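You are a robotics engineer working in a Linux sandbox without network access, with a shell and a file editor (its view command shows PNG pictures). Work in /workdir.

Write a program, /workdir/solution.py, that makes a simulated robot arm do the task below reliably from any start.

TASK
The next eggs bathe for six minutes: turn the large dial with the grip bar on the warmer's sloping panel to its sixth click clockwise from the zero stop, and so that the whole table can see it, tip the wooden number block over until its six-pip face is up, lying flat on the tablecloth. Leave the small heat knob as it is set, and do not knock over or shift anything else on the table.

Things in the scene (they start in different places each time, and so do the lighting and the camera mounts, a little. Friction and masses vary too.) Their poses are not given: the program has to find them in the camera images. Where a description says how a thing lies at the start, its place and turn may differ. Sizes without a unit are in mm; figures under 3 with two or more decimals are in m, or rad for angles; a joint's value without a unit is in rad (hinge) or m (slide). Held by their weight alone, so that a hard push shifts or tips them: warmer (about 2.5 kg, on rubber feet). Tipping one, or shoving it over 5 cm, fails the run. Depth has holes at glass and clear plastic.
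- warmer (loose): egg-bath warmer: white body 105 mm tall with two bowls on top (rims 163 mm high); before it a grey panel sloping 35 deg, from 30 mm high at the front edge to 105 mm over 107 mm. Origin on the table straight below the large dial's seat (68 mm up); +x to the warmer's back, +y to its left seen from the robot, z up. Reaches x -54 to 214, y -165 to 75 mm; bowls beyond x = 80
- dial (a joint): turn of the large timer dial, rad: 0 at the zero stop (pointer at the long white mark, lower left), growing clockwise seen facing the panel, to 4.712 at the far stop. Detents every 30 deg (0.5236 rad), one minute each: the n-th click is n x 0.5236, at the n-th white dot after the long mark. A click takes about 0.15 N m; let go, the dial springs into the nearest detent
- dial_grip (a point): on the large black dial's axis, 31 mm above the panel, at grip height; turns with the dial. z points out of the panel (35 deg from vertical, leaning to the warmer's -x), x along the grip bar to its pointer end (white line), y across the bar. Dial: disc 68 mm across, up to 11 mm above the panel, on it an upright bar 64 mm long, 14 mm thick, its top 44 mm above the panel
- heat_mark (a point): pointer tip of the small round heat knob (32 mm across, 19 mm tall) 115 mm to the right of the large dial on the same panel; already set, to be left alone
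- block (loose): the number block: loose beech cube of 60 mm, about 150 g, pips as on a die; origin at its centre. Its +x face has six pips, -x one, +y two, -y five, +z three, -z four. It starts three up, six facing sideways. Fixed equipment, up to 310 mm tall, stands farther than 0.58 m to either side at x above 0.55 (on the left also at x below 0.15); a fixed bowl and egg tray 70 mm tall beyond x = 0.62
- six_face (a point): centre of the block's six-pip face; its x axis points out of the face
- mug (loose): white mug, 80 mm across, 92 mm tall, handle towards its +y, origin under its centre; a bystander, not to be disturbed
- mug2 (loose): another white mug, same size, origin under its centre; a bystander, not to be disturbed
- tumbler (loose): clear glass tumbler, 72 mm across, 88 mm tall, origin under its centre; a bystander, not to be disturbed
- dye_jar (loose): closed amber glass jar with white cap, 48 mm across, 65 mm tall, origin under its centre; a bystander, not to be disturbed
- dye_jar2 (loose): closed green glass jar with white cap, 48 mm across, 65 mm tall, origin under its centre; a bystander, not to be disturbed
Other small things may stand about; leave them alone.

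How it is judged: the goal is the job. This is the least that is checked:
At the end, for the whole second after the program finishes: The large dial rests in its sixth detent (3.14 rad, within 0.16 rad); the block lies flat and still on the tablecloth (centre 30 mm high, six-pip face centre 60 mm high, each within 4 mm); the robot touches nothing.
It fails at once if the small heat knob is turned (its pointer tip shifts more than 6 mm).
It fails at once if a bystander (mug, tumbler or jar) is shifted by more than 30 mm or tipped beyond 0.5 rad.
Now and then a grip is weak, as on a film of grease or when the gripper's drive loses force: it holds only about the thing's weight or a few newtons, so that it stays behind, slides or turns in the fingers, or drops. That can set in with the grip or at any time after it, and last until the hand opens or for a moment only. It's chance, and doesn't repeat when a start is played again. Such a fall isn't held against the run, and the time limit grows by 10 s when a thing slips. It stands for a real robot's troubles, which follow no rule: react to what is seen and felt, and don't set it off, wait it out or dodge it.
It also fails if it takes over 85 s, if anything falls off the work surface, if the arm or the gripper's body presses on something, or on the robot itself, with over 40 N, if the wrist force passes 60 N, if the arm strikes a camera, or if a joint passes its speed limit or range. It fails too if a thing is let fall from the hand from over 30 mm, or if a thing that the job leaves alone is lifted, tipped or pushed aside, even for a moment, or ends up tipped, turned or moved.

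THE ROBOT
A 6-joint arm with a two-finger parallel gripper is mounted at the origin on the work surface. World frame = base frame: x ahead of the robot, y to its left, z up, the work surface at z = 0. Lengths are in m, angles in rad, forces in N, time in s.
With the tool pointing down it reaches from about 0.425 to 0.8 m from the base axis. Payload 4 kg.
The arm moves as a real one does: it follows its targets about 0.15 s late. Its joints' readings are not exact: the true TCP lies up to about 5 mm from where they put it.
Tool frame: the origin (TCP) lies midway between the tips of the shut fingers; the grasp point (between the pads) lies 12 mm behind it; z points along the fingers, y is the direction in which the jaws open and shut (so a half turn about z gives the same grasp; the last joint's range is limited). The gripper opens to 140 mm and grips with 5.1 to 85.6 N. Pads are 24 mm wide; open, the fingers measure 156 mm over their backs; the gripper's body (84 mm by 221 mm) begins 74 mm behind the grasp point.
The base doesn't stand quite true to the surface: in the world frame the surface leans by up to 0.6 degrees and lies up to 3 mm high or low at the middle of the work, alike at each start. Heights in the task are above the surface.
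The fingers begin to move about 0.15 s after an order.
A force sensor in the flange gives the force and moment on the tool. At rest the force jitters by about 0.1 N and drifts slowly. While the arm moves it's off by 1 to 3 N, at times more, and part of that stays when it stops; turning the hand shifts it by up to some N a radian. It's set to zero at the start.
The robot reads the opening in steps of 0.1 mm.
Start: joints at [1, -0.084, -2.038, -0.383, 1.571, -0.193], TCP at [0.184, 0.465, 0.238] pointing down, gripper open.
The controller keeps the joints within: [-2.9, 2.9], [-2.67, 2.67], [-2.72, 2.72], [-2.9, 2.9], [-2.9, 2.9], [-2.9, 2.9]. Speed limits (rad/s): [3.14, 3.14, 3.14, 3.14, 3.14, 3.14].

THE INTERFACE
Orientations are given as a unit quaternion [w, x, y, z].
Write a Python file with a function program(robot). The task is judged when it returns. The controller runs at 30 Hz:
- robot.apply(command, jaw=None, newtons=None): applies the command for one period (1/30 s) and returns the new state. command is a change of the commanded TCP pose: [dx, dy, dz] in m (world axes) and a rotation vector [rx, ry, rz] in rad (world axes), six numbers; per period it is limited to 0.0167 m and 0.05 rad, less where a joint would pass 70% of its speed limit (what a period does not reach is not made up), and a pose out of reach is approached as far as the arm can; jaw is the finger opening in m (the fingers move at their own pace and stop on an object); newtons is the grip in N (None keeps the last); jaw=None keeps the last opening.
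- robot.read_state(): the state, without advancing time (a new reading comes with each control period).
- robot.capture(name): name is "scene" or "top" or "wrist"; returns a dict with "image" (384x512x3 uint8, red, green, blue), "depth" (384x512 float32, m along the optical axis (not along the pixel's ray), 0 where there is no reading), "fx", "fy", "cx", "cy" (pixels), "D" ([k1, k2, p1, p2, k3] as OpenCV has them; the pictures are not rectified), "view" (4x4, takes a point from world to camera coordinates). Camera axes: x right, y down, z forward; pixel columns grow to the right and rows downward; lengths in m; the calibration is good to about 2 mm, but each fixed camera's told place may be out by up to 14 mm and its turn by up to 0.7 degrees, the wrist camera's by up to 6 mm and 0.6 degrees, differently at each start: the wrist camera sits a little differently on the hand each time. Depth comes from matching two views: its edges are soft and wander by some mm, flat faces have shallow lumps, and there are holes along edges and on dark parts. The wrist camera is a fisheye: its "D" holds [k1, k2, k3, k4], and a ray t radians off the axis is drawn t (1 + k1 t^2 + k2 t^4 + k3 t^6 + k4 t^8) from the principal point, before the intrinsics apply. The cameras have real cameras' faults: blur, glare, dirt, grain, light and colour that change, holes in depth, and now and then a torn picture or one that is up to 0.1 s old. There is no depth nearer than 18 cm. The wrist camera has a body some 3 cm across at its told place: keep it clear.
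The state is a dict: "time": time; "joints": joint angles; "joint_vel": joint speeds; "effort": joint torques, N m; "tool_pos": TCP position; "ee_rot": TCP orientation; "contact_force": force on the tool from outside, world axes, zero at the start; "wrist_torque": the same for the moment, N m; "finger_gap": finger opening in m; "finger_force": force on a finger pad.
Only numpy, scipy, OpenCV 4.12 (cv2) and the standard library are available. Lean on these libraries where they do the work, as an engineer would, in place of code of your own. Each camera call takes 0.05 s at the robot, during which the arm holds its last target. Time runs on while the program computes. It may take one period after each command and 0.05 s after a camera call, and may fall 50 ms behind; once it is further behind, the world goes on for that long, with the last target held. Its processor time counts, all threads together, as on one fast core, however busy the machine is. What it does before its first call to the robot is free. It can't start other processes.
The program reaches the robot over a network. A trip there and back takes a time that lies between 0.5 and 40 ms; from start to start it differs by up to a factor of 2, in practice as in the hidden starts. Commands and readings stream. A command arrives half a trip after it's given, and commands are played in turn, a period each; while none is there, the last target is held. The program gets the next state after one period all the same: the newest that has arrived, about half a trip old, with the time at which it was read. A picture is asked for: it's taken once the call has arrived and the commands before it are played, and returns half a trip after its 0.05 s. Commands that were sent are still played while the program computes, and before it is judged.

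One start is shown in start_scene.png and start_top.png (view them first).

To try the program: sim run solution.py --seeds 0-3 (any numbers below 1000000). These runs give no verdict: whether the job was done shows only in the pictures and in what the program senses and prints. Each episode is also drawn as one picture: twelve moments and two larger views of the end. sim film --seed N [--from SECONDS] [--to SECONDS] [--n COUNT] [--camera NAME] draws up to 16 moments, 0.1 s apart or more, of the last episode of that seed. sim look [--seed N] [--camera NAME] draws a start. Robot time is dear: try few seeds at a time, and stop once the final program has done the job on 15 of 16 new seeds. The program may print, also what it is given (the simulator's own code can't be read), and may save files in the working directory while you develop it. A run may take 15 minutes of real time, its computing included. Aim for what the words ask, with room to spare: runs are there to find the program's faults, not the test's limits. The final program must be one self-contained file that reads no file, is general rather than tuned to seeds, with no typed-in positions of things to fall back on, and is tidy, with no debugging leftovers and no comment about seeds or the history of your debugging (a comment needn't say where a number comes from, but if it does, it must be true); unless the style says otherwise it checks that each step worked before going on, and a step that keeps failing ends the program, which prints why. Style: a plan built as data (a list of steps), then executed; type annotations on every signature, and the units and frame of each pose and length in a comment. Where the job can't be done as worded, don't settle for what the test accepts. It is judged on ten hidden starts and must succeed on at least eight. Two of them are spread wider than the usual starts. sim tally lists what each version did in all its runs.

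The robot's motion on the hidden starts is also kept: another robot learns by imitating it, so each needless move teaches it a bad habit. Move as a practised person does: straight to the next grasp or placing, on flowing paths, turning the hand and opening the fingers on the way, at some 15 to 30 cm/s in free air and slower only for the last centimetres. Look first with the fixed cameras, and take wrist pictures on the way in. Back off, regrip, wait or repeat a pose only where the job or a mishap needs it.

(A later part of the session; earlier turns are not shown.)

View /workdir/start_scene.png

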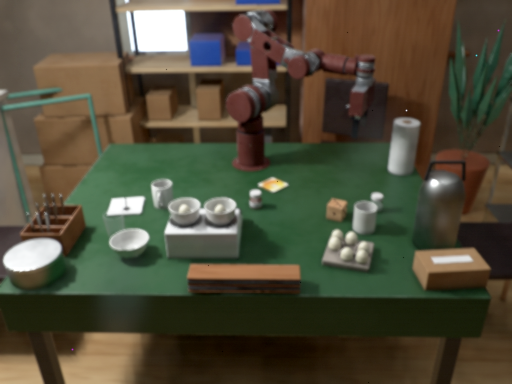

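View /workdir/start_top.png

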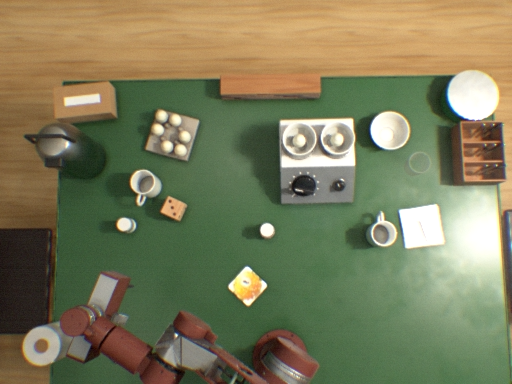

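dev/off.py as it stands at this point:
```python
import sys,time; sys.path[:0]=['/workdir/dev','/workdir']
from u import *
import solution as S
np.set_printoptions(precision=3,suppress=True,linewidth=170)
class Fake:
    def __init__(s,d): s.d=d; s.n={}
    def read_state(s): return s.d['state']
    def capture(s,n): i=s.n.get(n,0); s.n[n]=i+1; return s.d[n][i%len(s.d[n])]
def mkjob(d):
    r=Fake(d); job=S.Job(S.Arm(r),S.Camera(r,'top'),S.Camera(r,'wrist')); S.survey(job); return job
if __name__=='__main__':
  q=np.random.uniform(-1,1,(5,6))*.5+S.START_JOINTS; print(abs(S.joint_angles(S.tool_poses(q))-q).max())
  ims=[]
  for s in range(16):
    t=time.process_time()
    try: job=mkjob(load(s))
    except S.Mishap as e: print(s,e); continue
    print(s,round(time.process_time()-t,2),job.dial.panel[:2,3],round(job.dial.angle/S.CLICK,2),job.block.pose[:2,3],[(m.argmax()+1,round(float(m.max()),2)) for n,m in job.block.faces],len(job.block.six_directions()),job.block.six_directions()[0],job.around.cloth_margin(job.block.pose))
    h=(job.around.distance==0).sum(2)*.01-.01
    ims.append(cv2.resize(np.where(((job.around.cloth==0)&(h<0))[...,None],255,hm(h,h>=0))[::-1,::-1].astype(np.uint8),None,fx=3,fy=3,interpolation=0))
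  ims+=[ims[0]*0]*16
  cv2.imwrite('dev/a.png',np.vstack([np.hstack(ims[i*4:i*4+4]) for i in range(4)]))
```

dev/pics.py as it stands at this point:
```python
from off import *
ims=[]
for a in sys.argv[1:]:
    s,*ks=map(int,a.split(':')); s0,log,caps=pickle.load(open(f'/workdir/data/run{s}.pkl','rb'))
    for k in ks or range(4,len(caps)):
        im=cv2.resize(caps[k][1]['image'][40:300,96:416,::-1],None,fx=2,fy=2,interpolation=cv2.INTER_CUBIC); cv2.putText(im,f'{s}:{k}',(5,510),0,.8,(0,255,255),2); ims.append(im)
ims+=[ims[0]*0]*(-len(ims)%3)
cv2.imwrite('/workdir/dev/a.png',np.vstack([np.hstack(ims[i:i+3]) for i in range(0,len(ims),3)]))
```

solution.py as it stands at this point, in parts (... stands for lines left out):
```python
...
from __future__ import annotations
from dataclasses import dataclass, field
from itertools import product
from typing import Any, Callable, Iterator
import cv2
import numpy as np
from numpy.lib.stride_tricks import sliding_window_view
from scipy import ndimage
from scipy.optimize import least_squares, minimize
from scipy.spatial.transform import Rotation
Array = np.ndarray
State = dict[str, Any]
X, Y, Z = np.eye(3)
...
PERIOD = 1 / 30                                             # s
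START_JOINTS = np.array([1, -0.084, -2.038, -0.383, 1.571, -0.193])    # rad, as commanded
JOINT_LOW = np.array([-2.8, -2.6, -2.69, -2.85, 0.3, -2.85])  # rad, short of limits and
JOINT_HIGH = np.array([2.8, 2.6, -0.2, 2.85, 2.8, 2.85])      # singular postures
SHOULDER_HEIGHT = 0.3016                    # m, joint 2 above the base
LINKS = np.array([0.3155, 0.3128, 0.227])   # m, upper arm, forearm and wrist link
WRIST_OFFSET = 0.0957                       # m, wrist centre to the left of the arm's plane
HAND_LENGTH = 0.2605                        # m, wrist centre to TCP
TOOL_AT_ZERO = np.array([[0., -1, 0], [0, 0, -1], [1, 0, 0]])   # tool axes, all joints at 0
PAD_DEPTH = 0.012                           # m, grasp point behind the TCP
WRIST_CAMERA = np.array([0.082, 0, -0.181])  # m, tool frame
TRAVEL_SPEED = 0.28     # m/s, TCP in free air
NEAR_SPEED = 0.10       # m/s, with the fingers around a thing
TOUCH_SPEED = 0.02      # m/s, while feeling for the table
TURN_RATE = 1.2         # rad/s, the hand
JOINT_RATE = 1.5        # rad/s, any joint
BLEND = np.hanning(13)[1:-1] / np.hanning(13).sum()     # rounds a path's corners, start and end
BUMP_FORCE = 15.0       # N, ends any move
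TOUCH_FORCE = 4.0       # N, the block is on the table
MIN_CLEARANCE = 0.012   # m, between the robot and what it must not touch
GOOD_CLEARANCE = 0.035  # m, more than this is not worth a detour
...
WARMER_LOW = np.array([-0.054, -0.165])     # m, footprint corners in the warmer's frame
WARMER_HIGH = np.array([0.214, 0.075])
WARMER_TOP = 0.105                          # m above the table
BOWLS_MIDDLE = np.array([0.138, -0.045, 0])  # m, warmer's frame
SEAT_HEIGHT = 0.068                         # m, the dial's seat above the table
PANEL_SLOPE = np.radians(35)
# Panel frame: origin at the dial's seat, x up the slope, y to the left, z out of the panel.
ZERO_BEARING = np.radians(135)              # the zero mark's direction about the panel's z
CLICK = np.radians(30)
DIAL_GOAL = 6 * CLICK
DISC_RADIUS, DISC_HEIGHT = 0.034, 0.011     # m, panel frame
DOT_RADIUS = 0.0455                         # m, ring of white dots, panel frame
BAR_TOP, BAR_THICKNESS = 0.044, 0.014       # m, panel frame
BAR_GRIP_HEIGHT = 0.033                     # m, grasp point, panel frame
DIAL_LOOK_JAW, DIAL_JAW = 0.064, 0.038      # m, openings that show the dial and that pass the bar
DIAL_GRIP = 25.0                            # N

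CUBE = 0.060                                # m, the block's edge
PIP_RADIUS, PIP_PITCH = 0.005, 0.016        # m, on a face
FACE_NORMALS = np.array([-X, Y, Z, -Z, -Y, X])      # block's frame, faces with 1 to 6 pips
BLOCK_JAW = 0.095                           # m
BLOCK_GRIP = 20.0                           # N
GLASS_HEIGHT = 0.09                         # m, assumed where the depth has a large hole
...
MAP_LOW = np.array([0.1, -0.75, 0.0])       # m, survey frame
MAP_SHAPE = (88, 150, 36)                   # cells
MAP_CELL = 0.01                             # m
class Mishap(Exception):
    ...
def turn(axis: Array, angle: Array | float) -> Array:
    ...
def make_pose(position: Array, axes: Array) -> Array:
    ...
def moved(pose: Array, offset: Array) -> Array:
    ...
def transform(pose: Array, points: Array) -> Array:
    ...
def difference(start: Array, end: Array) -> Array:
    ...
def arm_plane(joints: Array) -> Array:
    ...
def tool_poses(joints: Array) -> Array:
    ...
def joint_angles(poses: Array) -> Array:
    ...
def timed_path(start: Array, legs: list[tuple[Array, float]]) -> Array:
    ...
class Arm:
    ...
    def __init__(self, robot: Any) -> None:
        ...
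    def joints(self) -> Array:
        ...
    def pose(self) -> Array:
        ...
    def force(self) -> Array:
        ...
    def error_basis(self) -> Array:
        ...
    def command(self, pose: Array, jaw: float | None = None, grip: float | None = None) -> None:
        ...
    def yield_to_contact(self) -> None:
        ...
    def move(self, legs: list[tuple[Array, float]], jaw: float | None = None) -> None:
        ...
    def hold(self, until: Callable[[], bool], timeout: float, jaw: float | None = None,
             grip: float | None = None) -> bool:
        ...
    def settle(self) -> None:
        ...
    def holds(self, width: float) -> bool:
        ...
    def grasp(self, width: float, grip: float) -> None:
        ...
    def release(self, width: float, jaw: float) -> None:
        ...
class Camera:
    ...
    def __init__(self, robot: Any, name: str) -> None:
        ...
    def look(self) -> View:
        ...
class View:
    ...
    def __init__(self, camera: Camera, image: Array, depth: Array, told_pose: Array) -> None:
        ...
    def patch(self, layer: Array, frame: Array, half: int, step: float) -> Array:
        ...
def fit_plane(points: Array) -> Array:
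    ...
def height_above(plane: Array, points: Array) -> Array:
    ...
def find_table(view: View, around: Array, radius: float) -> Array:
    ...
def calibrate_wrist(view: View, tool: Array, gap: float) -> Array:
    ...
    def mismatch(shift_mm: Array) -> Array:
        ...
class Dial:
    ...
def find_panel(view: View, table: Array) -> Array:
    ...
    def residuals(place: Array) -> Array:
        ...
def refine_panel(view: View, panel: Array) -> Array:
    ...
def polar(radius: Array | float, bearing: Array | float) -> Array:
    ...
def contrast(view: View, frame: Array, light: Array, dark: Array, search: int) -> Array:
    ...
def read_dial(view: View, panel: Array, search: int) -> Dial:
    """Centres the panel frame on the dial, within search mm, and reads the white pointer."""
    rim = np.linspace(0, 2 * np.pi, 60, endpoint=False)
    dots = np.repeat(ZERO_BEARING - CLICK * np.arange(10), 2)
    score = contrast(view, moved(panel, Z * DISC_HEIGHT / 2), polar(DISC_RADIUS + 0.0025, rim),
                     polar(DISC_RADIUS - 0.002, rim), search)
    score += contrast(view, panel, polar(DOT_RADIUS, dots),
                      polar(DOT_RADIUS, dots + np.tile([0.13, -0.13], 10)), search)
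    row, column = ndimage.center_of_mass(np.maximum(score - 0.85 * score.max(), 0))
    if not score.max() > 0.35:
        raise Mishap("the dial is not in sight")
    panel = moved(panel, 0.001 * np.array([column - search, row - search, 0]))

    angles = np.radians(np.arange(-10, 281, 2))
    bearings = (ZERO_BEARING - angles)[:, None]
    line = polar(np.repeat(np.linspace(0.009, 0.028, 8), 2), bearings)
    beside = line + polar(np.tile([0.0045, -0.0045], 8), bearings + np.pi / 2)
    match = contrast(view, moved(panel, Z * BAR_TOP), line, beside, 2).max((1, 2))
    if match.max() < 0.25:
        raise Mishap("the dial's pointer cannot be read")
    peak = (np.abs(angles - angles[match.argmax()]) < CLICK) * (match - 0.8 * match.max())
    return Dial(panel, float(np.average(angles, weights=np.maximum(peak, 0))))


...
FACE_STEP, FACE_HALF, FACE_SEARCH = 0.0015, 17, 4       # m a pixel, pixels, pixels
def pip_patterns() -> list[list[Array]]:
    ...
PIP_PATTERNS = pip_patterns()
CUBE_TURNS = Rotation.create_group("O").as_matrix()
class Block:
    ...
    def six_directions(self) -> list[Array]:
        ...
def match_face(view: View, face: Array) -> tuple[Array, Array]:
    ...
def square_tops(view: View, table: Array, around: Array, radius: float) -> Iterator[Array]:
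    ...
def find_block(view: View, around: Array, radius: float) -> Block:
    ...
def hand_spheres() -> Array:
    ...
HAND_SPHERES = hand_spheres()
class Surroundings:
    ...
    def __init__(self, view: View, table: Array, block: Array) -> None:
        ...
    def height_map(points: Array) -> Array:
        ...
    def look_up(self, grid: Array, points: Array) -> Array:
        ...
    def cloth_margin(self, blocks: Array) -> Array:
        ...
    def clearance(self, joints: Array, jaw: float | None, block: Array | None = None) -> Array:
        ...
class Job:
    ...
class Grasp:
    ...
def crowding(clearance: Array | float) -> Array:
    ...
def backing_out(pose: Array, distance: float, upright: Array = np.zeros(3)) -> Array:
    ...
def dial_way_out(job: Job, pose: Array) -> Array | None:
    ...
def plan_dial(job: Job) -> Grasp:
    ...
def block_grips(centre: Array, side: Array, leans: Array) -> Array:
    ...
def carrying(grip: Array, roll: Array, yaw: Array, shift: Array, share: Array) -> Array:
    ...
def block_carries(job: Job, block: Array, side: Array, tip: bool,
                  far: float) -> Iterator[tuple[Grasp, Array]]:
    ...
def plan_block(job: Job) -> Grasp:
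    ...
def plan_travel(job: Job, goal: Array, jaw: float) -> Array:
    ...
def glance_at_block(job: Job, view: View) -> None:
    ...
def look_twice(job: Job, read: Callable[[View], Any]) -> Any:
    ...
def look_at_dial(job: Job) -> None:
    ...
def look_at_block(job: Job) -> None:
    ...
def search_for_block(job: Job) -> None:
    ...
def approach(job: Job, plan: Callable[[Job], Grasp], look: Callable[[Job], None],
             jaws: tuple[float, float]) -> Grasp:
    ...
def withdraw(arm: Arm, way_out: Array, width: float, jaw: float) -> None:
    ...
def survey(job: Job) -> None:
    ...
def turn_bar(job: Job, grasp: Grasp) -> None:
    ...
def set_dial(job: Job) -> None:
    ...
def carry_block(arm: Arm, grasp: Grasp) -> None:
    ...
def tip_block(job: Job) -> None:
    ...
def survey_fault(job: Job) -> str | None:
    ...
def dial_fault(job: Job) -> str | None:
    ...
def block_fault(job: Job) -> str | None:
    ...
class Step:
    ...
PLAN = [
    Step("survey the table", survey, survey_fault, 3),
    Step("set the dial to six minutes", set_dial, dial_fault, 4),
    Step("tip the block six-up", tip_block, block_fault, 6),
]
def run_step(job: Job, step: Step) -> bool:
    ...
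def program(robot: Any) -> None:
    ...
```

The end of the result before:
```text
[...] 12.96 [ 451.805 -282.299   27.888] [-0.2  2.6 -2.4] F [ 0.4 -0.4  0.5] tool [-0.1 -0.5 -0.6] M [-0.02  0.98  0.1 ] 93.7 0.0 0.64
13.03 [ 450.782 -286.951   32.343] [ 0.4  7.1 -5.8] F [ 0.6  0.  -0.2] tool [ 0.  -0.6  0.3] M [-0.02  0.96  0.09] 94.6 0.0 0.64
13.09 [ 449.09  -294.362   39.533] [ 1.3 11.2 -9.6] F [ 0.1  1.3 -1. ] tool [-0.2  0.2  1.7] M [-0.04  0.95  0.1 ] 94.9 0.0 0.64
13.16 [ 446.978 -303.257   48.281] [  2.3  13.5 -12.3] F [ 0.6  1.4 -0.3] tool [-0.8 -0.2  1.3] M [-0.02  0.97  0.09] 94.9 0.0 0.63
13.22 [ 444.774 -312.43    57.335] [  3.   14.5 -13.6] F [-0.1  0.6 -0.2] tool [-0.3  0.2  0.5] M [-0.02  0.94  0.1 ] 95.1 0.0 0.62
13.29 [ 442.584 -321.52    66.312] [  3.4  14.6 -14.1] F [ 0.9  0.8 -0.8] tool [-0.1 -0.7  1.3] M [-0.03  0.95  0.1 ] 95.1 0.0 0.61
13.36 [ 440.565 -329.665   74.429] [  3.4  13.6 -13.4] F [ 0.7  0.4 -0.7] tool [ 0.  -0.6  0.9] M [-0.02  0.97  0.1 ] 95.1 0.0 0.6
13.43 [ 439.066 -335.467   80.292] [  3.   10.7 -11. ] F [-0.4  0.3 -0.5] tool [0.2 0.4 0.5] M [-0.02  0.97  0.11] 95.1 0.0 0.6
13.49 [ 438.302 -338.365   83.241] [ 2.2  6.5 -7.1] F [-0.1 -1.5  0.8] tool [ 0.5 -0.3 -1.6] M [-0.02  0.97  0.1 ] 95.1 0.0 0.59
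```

```bash
cd /workdir; cat > dev/rp.py <<'E'
from off import *
class One:
    def capture(s,n): return s.c
def replay(s):
    s0,log,caps=pickle.load(open(f'/workdir/data/run{s}.pkl','rb'))
    job=mkjob({'state':s0,'top':[c[1] for c in caps if c[0]=='top'][:2],'wrist':[caps[0][1],caps[3][1]]})
    o=One(); job.wrist.robot=o
    def view(k): o.c=caps[k][1]; return job.wrist.look()
    return job,view,caps,log
def pose(st): return S.make_pose(st['tool_pos'],S.Rotation.from_quat(st['ee_rot'],scalar_first=True).as_matrix())
E
cat > dev/dv.py <<'E'
from rp import *
ims=[]
for a in sys.argv[1:]:
    s,*ks=map(int,a.split(':')); job,view,caps,log=replay(s)
    for k in ks:
        v=view(k); d=S.read_dial(v,S.refine_panel(v,job.dial.panel),35)
        T=pose(caps[k][2]); told=np.linalg.inv(caps[k][1]['view'])
        try: sh=S.calibrate_wrist(v,T,caps[k][2]['finger_gap'])*1e3
        except S.Mishap: sh=None
        print(s,k,d.panel[:3,3]*1e3,round(d.angle/S.CLICK,2),'cam in tool',(np.linalg.inv(T)@told)[:3,3]*1e3,'resid',sh)
        for h in(0,.011,.044):
            im=v.patch(v.image[...,::-1].copy(),S.moved(d.panel,S.Z*h),150,.0004)
            cv2.circle(im,(150,150),85,(0,0,255),1);cv2.circle(im,(150,150),1,(0,0,255),1)
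            if h==0:
                for p in S.polar(.0455,S.ZERO_BEARING-S.CLICK*np.arange(10)): cv2.circle(im,tuple((150+p/.0004).round().astype(int)),1,(0,0,255),-1)
            if h==.044: cv2.line(im,(150,150),tuple((150+S.polar(.04,S.ZERO_BEARING-d.angle)/.0004).round().astype(int)),(0,255,0))
            ims.append(im)
ims+=[ims[0]*0]*(-len(ims)%6)
cv2.imwrite('/workdir/dev/a.png',np.vstack([np.hstack(ims[i:i+6]) for i in range(0,len(ims),6)]))
E
python3 dev/dv.py 0:4:5 1:4:5:6:7; python3 dev/pics.py 1:6 0:4;  python3 dev/dv.py 0:4:5 1:4:5:6:7 >/dev/null
```

View /workdir/dev/a.png

```text
0 4 [490.454 -12.666  76.072] 7.1 cam in tool [  82.395    1.076 -181.165] resid [-0.066 -0.148  0.621]
0 5 [488.594 -10.619  74.724] 0.59 cam in tool [  82.396    1.076 -181.166] resid [-0.07  -0.111  0.564]
1 4 [584.3    83.839  68.826] 3.41 cam in tool [  82.395    1.078 -181.166] resid [ 0.559 -0.735  4.828]
1 5 [585.508  82.132  69.941] 3.22 cam in tool [  82.395    1.077 -181.165] resid [ 0.582 -0.772  4.548]
1 6 [587.653  78.841  72.213] 5.95 cam in tool [  82.396    1.078 -181.164] resid [ 0.234 -0.115  0.122]
1 7 [587.942  79.157  72.345] 5.99 cam in tool [  82.396    1.078 -181.164] resid [ 0.186 -0.11   0.382]
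```

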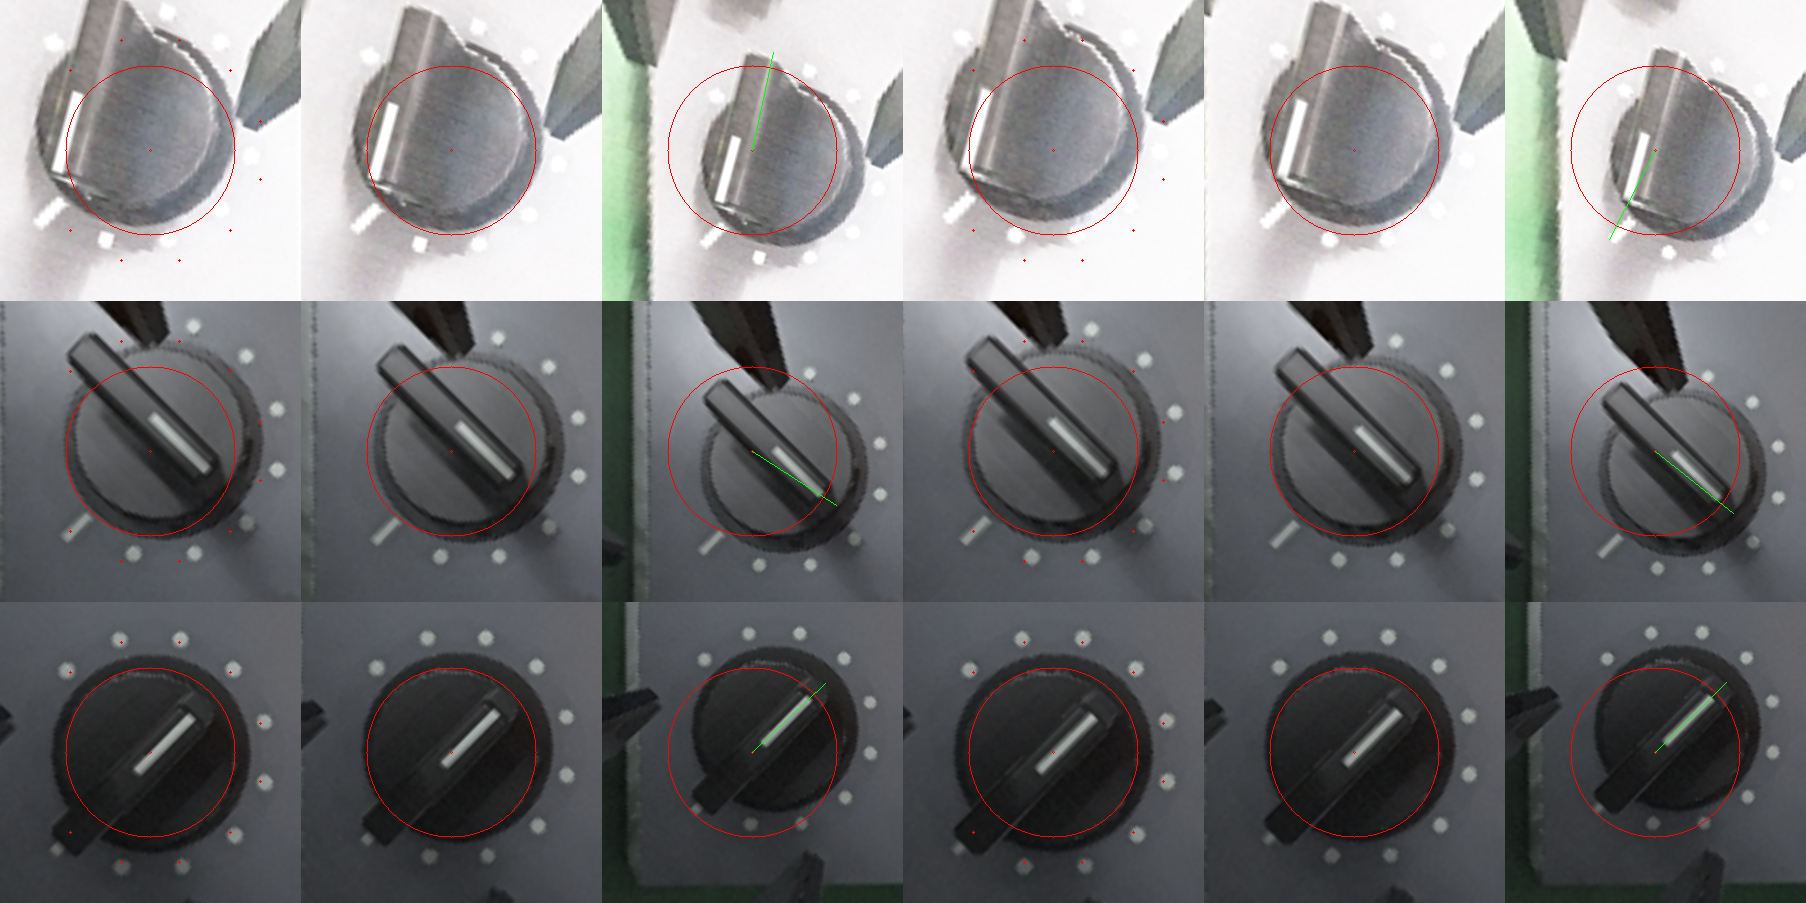

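```bash
cd /workdir; python3 - <<'E'
s=open('solution.py').read()
s=s.replace("DISC_RADIUS, DISC_HEIGHT = 0.034, 0.011     # m, panel frame\nDOT_RADIUS = 0.0455 ","SKIRT_RADIUS, SKIRT_HEIGHT = 0.039, 0.002   # m, the dark ring under the disc, panel frame\nDOT_RADIUS = 0.047  ")
s=s.replace("""moved(panel, Z * DISC_HEIGHT / 2), polar(DISC_RADIUS + 0.0025, rim),
                     polar(DISC_RADIUS - 0.002, rim), search)""","""moved(panel, Z * SKIRT_HEIGHT), polar(SKIRT_RADIUS + 0.002, rim),
                     polar(SKIRT_RADIUS - 0.002, rim), search)""")
open('solution.py','w').write(s)
E
sed -i 's/(150,150),85/(150,150),98/; s/polar(.0455/polar(.047/' dev/dv.py; python3 dev/dv.py 0:4:5 1:4:5:6:7; cp dev/a.png dev/b.png; python3 dev/off.py | cut -c1-50
python3 - <<'E'
import sys; sys.path.insert(0,'dev')
from rp import *
job,view,caps,log=replay(1)
v=view(6); around=np.array([.45,-.285,.03]); tb=S.find_table(v,around,.25); h=S.height_above(tb,v.points)
cv2.imwrite('dev/a.png',cv2.resize(np.hstack([v.image[...,::-1],hm(h,v.valid,-.01,.08)]),None,fx=2,fy=2,interpolation=0))
print(tb,list(S.square_tops(v,tb,around,.05)))
E
```

View /workdir/dev/b.png

View /workdir/dev/a.png

```text
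0 4 [485.817 -21.465  73.06 ] 0.99 cam in tool [  82.395    1.076 -181.165] resid [-0.066 -0.148  0.621]
0 5 [485.864 -21.396  73.07 ] 0.98 cam in tool [  82.396    1.076 -181.166] resid [-0.07  -0.111  0.564]
1 4 [587.844  77.989  72.174] 2.97 cam in tool [  82.395    1.078 -181.166] resid [ 0.559 -0.735  4.828]
1 5 [587.929  77.98   72.256] 2.96 cam in tool [  82.395    1.077 -181.165] resid [ 0.582 -0.772  4.548]
1 6 [588.076  78.922  72.486] 5.99 cam in tool [  82.396    1.078 -181.164] resid [ 0.234 -0.115  0.122]
1 7 [588.074  79.01   72.465] 5.99 cam in tool [  82.396    1.078 -181.164] resid [ 0.186 -0.11   0.382]
3.3306690738754696e-16
0 0.19 [ 0.49  -0.021] 1.03 [ 0.497 -0.408] [(np.i
1 0.14 [0.574 0.099] 3.06 [ 0.436 -0.265] [(np.int
2 0.15 [0.59  0.074] 2.02 [ 0.449 -0.328] [(np.int
3 0.14 [0.497 0.079] 2.06 [ 0.41 -0.45] [(np.int64
4 0.15 [0.545 0.019] 2.03 [ 0.382 -0.266] [(np.int
5 0.17 [0.595 0.003] 2.55 [0.482 0.299] [(np.int64
6 0.22 [0.521 0.103] 2.99 [0.41  0.211] [(np.int64
7 0.14 [ 0.532 -0.01 ] 2.94 [ 0.448 -0.441] [(np.i
8 0.18 [0.61  0.026] 2.07 [0.413 0.317] [(np.int64
9 0.18 [ 0.528 -0.072] 2.01 [0.501 0.293] [(np.int
10 0.17 [0.556 0.003] 2.08 [ 0.3   -0.362] [(np.in
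11 0.18 [ 0.421 -0.082] 1.0 [0.479 0.346] [(np.int
12 0.16 [0.449 0.186] 0.96 [ 0.522 -0.349] [(np.in
13 0.18 [ 0.609 -0.013] 0.98 [ 0.409 -0.347] [(np.
14 0.19 [ 0.501 -0.002] 0.97 [0.522 0.428] [(np.in
15 0.18 [0.538 0.135] 1.02 [0.418 0.279] [(np.int6
[-0.001  0.006  0.005] []
```

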